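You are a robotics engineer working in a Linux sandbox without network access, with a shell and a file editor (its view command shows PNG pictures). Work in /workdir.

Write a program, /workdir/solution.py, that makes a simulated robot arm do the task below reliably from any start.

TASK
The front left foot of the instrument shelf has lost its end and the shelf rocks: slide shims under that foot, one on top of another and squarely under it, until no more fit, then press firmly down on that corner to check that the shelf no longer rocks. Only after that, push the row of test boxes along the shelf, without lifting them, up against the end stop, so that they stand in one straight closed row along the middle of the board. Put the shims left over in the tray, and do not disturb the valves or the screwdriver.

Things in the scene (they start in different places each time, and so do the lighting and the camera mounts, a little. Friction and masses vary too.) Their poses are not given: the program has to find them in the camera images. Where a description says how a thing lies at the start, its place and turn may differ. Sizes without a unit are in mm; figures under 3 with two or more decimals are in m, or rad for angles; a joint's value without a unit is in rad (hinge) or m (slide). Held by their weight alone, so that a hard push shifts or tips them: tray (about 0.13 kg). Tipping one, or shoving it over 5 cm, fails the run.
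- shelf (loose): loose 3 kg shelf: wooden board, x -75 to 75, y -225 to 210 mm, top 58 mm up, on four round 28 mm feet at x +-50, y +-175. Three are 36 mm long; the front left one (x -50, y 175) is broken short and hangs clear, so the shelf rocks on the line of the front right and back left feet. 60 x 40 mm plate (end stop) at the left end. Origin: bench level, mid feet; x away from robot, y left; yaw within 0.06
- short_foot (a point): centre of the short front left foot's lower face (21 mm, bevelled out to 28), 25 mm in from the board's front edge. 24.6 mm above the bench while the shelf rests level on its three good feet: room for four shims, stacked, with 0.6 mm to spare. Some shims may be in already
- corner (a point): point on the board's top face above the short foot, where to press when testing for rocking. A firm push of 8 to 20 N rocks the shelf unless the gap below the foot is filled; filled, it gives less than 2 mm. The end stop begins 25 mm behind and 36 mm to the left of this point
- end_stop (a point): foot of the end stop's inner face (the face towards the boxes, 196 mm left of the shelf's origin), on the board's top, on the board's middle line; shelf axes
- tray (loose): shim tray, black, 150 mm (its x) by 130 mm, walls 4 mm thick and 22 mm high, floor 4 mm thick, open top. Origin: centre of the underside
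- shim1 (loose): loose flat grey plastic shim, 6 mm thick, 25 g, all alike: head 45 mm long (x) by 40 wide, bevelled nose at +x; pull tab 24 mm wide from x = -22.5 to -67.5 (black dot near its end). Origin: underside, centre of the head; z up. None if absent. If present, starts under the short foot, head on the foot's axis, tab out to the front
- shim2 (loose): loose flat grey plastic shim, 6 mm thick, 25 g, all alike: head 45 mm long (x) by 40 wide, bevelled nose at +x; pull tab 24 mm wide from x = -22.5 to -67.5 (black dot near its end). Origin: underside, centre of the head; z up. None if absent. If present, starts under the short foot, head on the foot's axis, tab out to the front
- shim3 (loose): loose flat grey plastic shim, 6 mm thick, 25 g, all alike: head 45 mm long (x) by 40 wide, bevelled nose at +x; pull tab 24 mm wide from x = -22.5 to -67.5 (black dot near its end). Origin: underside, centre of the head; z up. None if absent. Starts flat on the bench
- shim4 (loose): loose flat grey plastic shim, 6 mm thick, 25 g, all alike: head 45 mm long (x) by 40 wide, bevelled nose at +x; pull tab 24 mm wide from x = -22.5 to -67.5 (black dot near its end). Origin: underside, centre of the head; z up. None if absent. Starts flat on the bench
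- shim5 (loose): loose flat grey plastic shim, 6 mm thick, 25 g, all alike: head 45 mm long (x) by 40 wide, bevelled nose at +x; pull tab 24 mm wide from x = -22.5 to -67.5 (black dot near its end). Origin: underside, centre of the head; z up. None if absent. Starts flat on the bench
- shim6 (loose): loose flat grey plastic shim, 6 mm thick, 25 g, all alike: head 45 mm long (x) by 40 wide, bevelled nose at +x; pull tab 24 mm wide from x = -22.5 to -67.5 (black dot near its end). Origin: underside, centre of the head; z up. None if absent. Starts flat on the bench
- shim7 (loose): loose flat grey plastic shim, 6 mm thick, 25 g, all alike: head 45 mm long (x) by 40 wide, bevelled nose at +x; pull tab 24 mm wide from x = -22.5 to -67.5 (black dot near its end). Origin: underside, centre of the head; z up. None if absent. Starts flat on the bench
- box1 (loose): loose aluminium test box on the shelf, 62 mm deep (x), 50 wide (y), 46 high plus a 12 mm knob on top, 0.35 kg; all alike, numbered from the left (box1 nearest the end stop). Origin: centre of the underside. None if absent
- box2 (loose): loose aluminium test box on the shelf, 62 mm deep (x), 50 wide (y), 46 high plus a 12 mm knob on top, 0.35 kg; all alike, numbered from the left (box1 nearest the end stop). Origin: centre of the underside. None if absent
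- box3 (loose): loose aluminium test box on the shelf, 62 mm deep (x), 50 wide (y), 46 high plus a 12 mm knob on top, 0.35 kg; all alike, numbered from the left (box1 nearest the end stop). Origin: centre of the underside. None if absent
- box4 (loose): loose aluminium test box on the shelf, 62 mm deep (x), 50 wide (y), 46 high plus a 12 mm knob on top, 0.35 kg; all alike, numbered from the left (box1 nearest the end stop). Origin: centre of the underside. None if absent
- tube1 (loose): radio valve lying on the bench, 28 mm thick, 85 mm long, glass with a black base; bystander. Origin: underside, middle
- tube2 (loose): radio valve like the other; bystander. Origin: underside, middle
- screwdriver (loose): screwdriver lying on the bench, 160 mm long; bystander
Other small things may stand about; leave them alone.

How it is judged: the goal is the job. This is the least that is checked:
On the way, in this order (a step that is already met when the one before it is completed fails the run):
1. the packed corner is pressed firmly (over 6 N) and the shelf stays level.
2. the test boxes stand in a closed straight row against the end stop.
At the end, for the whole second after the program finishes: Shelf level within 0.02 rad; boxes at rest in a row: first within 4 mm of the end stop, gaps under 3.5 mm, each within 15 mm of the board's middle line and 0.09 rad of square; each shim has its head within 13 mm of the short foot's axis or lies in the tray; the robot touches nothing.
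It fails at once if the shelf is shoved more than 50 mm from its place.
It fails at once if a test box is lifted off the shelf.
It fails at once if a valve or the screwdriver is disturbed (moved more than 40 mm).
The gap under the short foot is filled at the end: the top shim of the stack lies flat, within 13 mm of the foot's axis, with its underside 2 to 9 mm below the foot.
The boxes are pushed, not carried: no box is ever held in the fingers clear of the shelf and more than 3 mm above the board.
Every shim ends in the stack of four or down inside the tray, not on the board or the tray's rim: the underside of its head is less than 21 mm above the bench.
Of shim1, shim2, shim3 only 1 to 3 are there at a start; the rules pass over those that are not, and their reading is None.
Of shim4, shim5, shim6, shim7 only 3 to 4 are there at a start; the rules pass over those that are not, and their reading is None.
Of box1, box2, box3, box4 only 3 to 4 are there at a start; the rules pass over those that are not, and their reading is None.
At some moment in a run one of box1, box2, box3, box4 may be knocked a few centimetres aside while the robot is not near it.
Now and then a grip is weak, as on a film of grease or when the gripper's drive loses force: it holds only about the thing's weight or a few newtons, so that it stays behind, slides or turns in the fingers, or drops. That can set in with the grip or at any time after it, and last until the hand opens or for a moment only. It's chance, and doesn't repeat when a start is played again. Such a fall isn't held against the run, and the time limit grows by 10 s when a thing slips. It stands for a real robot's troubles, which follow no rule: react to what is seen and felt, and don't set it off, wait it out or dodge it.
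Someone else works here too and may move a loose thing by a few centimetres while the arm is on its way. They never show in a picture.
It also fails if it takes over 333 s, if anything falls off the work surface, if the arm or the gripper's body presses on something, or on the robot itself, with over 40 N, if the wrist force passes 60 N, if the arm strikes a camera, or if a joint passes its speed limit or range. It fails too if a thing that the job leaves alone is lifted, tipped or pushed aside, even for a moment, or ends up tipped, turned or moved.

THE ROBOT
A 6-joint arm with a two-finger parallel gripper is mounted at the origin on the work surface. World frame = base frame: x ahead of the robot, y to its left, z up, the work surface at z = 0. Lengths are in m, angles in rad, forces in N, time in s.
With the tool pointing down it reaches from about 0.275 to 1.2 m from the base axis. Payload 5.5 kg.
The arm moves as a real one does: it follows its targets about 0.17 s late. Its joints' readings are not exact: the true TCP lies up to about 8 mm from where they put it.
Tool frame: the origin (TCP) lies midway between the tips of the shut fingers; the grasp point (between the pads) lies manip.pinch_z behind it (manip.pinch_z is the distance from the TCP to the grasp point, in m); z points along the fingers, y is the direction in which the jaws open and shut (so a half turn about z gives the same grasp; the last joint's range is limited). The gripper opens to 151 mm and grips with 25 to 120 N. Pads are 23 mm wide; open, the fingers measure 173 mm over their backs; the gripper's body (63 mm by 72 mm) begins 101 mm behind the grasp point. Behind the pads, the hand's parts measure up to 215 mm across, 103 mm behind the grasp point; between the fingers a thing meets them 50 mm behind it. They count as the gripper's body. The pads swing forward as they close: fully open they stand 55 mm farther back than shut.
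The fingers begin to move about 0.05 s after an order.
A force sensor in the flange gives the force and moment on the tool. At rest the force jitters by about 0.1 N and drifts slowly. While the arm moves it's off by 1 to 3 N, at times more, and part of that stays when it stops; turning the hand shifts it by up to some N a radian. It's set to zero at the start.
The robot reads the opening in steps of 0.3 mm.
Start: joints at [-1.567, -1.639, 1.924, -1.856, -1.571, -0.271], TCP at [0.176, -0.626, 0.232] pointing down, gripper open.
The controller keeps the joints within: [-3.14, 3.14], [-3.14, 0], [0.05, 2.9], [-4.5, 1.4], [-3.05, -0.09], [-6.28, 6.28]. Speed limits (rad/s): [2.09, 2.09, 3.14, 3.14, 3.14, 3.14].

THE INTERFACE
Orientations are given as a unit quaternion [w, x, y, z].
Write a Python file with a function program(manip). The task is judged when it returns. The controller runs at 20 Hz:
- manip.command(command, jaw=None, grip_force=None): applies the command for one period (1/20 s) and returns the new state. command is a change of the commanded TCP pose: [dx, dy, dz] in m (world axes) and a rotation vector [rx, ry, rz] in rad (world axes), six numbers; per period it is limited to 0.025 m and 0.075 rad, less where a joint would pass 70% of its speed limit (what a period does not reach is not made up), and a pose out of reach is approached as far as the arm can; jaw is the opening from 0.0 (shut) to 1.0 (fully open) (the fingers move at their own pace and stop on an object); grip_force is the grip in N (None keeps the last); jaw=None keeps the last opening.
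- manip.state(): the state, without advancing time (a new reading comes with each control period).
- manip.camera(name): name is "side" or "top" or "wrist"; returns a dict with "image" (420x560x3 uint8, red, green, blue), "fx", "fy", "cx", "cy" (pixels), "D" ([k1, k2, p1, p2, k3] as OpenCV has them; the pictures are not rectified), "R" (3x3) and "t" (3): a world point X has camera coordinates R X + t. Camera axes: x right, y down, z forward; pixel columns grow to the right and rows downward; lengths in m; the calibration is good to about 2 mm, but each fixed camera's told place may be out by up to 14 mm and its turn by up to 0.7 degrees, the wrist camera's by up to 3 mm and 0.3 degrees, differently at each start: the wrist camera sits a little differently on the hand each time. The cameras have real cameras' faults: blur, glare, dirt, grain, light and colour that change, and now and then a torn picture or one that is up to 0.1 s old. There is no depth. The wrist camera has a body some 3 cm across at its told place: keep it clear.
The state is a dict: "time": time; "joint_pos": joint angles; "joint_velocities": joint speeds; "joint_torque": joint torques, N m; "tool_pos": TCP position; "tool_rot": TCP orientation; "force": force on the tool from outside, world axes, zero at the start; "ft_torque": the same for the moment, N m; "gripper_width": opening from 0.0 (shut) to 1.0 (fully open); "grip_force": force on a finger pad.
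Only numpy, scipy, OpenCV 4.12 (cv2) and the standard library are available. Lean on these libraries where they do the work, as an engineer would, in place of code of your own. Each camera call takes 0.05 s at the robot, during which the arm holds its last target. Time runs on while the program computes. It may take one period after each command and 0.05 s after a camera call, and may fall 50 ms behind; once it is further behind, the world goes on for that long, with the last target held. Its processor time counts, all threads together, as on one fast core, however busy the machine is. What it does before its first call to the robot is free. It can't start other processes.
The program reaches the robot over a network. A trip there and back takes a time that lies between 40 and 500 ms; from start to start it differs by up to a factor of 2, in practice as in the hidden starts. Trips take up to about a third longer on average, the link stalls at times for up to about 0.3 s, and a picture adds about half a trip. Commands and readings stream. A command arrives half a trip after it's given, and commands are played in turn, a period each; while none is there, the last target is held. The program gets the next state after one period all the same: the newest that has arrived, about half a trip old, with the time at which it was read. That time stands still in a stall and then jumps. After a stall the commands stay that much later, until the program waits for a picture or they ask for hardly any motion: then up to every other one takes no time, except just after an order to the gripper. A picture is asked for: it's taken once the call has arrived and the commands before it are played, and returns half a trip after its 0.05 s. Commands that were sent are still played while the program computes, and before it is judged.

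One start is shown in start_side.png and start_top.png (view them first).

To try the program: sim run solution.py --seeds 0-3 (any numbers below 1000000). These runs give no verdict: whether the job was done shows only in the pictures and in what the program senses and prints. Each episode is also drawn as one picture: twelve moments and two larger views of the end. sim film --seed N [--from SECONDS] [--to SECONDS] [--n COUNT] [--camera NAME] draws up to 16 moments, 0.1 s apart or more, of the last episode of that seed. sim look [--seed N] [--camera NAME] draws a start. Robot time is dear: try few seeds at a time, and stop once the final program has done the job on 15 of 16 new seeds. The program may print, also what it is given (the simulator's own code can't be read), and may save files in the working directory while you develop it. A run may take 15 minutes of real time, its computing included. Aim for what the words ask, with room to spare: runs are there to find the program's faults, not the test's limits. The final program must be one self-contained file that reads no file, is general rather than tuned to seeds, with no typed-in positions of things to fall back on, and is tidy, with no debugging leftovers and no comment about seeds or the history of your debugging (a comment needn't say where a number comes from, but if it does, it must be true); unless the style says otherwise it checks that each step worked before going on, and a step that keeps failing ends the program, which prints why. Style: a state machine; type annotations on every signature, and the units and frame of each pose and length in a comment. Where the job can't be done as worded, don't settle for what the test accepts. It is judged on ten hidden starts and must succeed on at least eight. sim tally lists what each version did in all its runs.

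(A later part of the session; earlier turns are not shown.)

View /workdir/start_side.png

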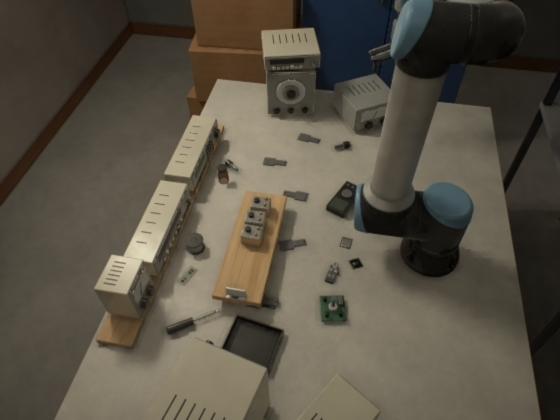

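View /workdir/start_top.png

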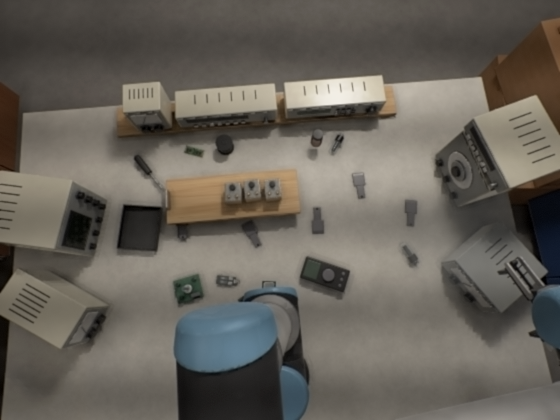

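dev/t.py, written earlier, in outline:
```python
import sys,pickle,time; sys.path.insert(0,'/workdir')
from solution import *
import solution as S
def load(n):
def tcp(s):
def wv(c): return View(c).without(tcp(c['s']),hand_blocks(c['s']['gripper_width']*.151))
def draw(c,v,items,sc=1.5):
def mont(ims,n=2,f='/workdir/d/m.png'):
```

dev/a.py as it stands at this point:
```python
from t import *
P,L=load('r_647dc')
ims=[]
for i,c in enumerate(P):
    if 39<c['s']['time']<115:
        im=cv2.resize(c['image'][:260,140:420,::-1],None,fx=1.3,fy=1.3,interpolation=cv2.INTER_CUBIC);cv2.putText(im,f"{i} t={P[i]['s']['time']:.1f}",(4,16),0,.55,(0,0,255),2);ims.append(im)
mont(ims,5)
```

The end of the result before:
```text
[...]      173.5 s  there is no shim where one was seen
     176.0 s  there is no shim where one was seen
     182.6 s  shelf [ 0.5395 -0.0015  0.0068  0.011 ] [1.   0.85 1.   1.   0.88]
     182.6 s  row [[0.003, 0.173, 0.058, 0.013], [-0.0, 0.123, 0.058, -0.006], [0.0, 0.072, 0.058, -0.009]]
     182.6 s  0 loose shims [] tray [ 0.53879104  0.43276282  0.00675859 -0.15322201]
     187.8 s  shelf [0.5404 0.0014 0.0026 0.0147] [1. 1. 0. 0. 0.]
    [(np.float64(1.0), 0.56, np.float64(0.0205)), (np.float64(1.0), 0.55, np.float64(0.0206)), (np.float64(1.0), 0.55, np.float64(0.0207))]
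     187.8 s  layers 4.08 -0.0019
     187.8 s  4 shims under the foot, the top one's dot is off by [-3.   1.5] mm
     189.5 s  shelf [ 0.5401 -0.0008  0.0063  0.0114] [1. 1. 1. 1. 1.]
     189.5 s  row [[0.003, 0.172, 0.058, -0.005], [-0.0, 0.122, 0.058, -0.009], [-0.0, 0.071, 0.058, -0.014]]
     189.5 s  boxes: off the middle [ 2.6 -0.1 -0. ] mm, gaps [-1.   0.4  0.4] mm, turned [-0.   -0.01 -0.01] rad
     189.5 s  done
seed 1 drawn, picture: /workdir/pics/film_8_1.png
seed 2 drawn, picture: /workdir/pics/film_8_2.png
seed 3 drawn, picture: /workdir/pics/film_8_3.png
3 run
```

```bash
cd /workdir/dev; cat > a.py <<'E'
from t import *
ims=[]
for n,ts,sh in (('r_ec086',[155.9],[0.5378,0.0142,0.0043,0.0572]),('r_ce481',[74.5],[0.5663,0.0297,0.0062,-0.049]),('r_ad46b',[152.1,173,175.5,165],[0.5404,0.0013,0.0029,0.013])):
    P,L=load(n);sh=np.array(sh)
    if n=='r_ec086':
        for c,k,s in L[::2]:
            if 70<s['time']<76.5: print('%.2f'%s['time'],k.get('jaw',''),'%.1f %.1f'%(s['gripper_width']*151,s['grip_force']),s['force'].round(1),(s['tool_pos']*1e3).round(2))
    for t in ts:
        c=min(P,key=lambda c:abs(c['s']['time']-t+.1));v=wv(c).without(sh,[BOARD_BLOCK]);ce=at_height(compose(tcp(c['s']),[.07,0,0,0]),sh[2])
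        r=search([v],SHIM,ce,(.07,.07),ALL_ROUND,.0025,3);ms=[fit([v],SHIM,p) for s,p in r]
        print(n,t,ce)
        for (s,_),k in zip(r,ms):print(round(s,2),k)
        ims.append(draw(c,v,[(SHIM,k.pose) for k in ms],1.1))
mont(ims,3)
E
python3 a.py 2>&1
```

View /workdir/d/m.png

```text
70.08  26.9 0.0 [1.9 9.  0.2] [387.8  182.3   23.94]
70.17  26.9 0.0 [2.  8.9 0.1] [387.77 182.32  23.93]
70.28  26.9 0.0 [2.  8.9 0. ] [387.78 182.32  23.79]
70.38  26.9 0.0 [1.8 9.1 0.2] [387.8  182.31  23.31]
70.47  26.9 0.0 [2.2 9.1 0.2] [387.78 182.31  22.67]
70.58  26.9 0.0 [2.4 9.2 0.2] [387.77 182.31  22.26]
70.67  26.9 0.0 [2.2 8.9 0.2] [387.78 182.32  22.11]
70.78 0.17218543046357618 26.9 0.0 [2.5 8.9 0.2] [387.76 182.31  22.05]
70.88 0.15894039735099338 26.9 0.0 [ 2.4  8.8 -0.1] [387.8  182.31  22.07]
70.97 0.14569536423841062 26.3 0.0 [2.2 8.7 0.1] [387.77 182.31  22.04]
71.08 0.13245033112582782 24.1 0.0 [2.3 8.9 0.1] [387.76 182.31  22.08]
71.17  22.6 17.7 [1.6 8.8 2.1] [387.8  182.31  22.21]
71.28  21.1 35.1 [1.1 8.9 3.1] [387.89 182.33  22.38]
71.38  21.1 35.2 [2.3 8.9 0.8] [387.9  182.32  22.48]
71.47  23.8 4.1 [2.3 8.7 0.1] [387.81 182.33  22.44]
71.58  24.1 0.7 [2.4 9.  0.1] [387.79 182.32  22.41]
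71.67  24.1 0.7 [2.4 8.9 0. ] [387.79 182.32  22.43]
71.78  24.1 0.7 [ 2.4  9.  -0.1] [387.77 182.3   22.42]
71.88  24.1 0.7 [ 2.3  9.  -0.1] [387.78 182.31  22.56]
71.97  24.1 0.7 [2.3 9.2 0. ] [387.78 182.32  22.67]
72.08  24.1 0.6 [2.1 9.1 0.1] [387.77 182.32  22.69]
72.17  24.1 0.7 [2.1 9.  0.3] [387.83 182.33  22.7 ]
72.28  24.1 0.7 [1.9 9.1 0.2] [388.14 182.33  22.73]
72.38  24.1 0.7 [1.9 9.  0.2] [388.63 182.36  22.7 ]
72.47  24.1 0.7 [1.6 9.  0.3] [389.32 182.39  22.7 ]
72.58  24.1 0.7 [2.  9.4 0.6] [390.06 182.45  22.71]
72.67  24.1 0.7 [2.2 8.9 0.2] [390.84 182.51  22.72]
72.78  24.1 0.7 [2.2 9.  0.6] [391.61 182.54  22.72]
72.88  24.1 0.7 [2.1 8.8 0.4] [392.43 182.57  22.73]
72.97  24.1 0.7 [2.2 9.  0.7] [393.15 182.61  22.69]
73.08  24.1 0.7 [1.9 8.8 0.5] [393.94 182.67  22.71]
73.17  24.1 0.7 [1.9 9.1 0.3] [394.72 182.7   22.71]
73.28  24.1 0.7 [2.  8.9 0.2] [395.49 182.77  22.7 ]
73.38  24.1 0.7 [2.5 8.8 0.3] [396.27 182.81  22.71]
73.47  24.1 0.7 [2.1 9.2 0.3] [397.06 182.85  22.7 ]
73.58  24.1 0.7 [1.8 9.  0.1] [397.84 182.91  22.71]
73.67  24.1 0.7 [2.1 9.1 0.2] [398.64 182.93  22.73]
73.78  24.1 0.7 [ 2.1  8.7 -0.1] [399.4  182.98  22.71]
73.88  24.1 0.7 [2.2 8.9 0.5] [400.17 183.04  22.7 ]
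73.97  24.1 0.7 [2.3 8.9 0.2] [400.95 183.08  22.71]
74.08  24.1 0.7 [1.6 9.1 0.4] [401.72 183.12  22.69]
74.17  24.1 0.7 [2.1 8.9 0.3] [402.48 183.16  22.71]
74.28  24.1 0.7 [2.2 8.8 0.1] [403.12 183.18  22.72]
74.38  24.1 0.7 [2.1 8.9 0.5] [403.53 183.2   22.73]
74.47  24.1 0.7 [2.  9.1 0.1] [403.82 183.24  22.72]
74.58  24.1 0.7 [1.8 8.8 0.1] [404.37 183.27  22.7 ]
74.67  24.1 0.7 [2.  8.7 0.1] [405.35 183.33  22.72]
74.78  24.1 0.7 [2.  9.2 0.3] [406.63 183.39  22.71]
74.88  24.1 0.7 [2.3 9.3 0.2] [408.05 183.49  22.71]
74.97  24.1 0.7 [2.  9.5 0.2] [409.47 183.55  22.69]
75.08  24.1 0.7 [ 2.   9.  -0.1] [410.94 183.66  22.72]
75.17  24.1 0.7 [ 2.1  9.4 -0.1] [412.4  183.72  22.7 ]
75.28  24.1 0.7 [2.1 9.3 0.3] [413.86 183.81  22.71]
75.38  24.1 0.7 [2.2 9.2 0. ] [415.3  183.89  22.69]
75.47  24.1 0.7 [2.2 9.  0.4] [416.8  183.99  22.72]
75.58  24.1 0.7 [2.1 9.  0.4] [418.24 184.08  22.71]
75.67  24.1 0.7 [2.  9.2 0.4] [419.72 184.16  22.72]
75.78  24.1 0.7 [2.1 9.5 0.5] [421.16 184.24  22.71]
75.88  24.1 0.7 [2.  9.2 0.3] [422.5  184.31  22.73]
75.97  24.1 0.7 [2.2 9.  0.2] [423.43 184.37  22.71]
76.08 0.2582781456953642 24.1 0.7 [1.9 8.9 0.1] [423.94 184.4   22.7 ]
76.17  24.1 0.7 [1.8 8.9 0.5] [424.12 184.41  22.71]
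76.28  26.6 0.0 [2.  9.  0.2] [424.18 184.41  22.71]
76.38  38.8 0.0 [2.  8.7 0. ] [424.2  184.41  22.71]
76.47  39.1 0.0 [1.8 9.  0.3] [424.21 184.39  22.71]
r_ec086 155.9 [0.5937 0.3442 0.0043 0.1145]
0.75 Match(pose=array([ 0.5653,  0.3141,  0.0043, -3.0765]), support=array([0.0612, 0.5263, 0.6   ]), quality=np.float64(0.32710280373831774), seen=1.0, contrast=np.float32(0.36778116))
0.66 Match(pose=array([0.62  , 0.3745, 0.0043, 1.6484]), support=array([0.3061, 0.2632, 0.65  ]), quality=np.float64(0.35514018691588783), seen=1.0, contrast=np.float32(0.19125819))
0.58 Match(pose=array([ 0.6205,  0.3728,  0.0043, -1.3021]), support=array([0.2857, 0.3421, 0.25  ]), quality=np.float64(0.29906542056074764), seen=1.0, contrast=np.float32(0.20539665))
r_ce481 74.5 [ 0.4473 -0.5248  0.0062 -0.0497]
0.9 Match(pose=array([ 0.4506, -0.526 ,  0.0062, -0.0437]), support=array([0.7143, 0.6053, 1.    ]), quality=np.float64(0.7289719626168224), seen=1.0, contrast=np.float32(0.31093264))
0.58 Match(pose=array([ 0.4099, -0.4268,  0.0062,  1.504 ]), support=array([0.0408, 0.5789, 0.35  ]), quality=np.float64(0.2897196261682243), seen=1.0, contrast=np.float32(0.109559536))
0.52 Match(pose=array([ 0.4113, -0.4664,  0.0062,  1.1926]), support=array([0.2245, 0.    , 1.    ]), quality=np.float64(0.2897196261682243), seen=1.0, contrast=np.float32(0.09507465))
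r_ad46b 152.1 [ 0.5855  0.3803  0.0029 -0.1617]
0.65 Match(pose=array([ 0.5457,  0.3483,  0.0029, -2.8061]), support=array([0.2449, 0.3421, 0.9   ]), quality=np.float64(0.40186915887850466), seen=1.0, contrast=np.float32(0.3696127))
0.63 Match(pose=array([ 0.6083,  0.3729,  0.0029, -1.6809]), support=array([0.3469, 0.0526, 0.6   ]), quality=np.float64(0.2897196261682243), seen=1.0, contrast=np.float32(0.33675814))
0.58 Match(pose=array([0.6032, 0.4748, 0.0029, 1.5729]), support=array([0.5306, 0.3421, 0.05  ]), quality=np.float64(0.37383177570093457), seen=1.0, contrast=np.float32(0.23385906))
r_ad46b 173 [ 0.4271 -0.0197  0.0029 -0.2515]
0.61 Match(pose=array([ 0.4289, -0.0277,  0.0029, -0.2994]), support=array([0.6327, 0.9474, 1.    ]), quality=np.float64(0.8130841121495327), seen=1.0, contrast=np.float32(0.33786726))
0.49 Match(pose=array([0.4541, 0.0143, 0.0029, 1.4021]), support=array([0.6071, 0.5789, 0.3   ]), quality=np.float64(0.5232558139534884), seen=0.8037383177570093, contrast=np.float32(0.17173922))
0.41 Match(pose=array([ 0.4482, -0.0694,  0.0029, -1.5999]), support=array([0.1212, 0.5789, 0.45  ]), quality=np.float64(0.38461538461538464), seen=0.8504672897196262, contrast=np.float32(0.17080069))
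r_ad46b 175.5 [ 0.504  -0.3147  0.0029 -1.3453]
0.68 Match(pose=array([ 0.5171, -0.2488,  0.0029,  0.2349]), support=array([0.449 , 0.3947, 0.5   ]), quality=np.float64(0.4392523364485981), seen=1.0, contrast=np.float32(0.13997436))
0.45 Match(pose=array([ 0.4524, -0.2159,  0.0029,  1.6147]), support=array([0.2368, 0.3158, 1.    ]), quality=np.float64(0.4270833333333333), seen=0.897196261682243, contrast=np.float32(0.14917302))
0.41 Match(pose=array([ 0.4255, -0.2778,  0.0029, -2.7831]), support=array([0.1633, 0.2895, 0.3   ]), quality=np.float64(0.2336448598130841), seen=1.0, contrast=np.float32(0.050487995))
r_ad46b 165 [ 0.5401 -0.4209  0.0029  0.0118]
0.15 Match(pose=array([ 0.5468, -0.4669,  0.0029,  1.059 ]), support=array([0., 0., 0.]), quality=np.float64(0.0), seen=1.0, contrast=np.float32(0.013114929))
0.12 Match(pose=array([ 0.459 , -0.432 ,  0.0029,  1.7135]), support=array([0., 0., 0.]), quality=np.float64(0.0), seen=1.0, contrast=np.float32(0.01063633))
0.12 Match(pose=array([ 0.4732, -0.3728,  0.0029,  1.059 ]), support=array([0., 0., 0.]), quality=np.float64(0.0), seen=1.0, contrast=np.float32(0.010209084))
```

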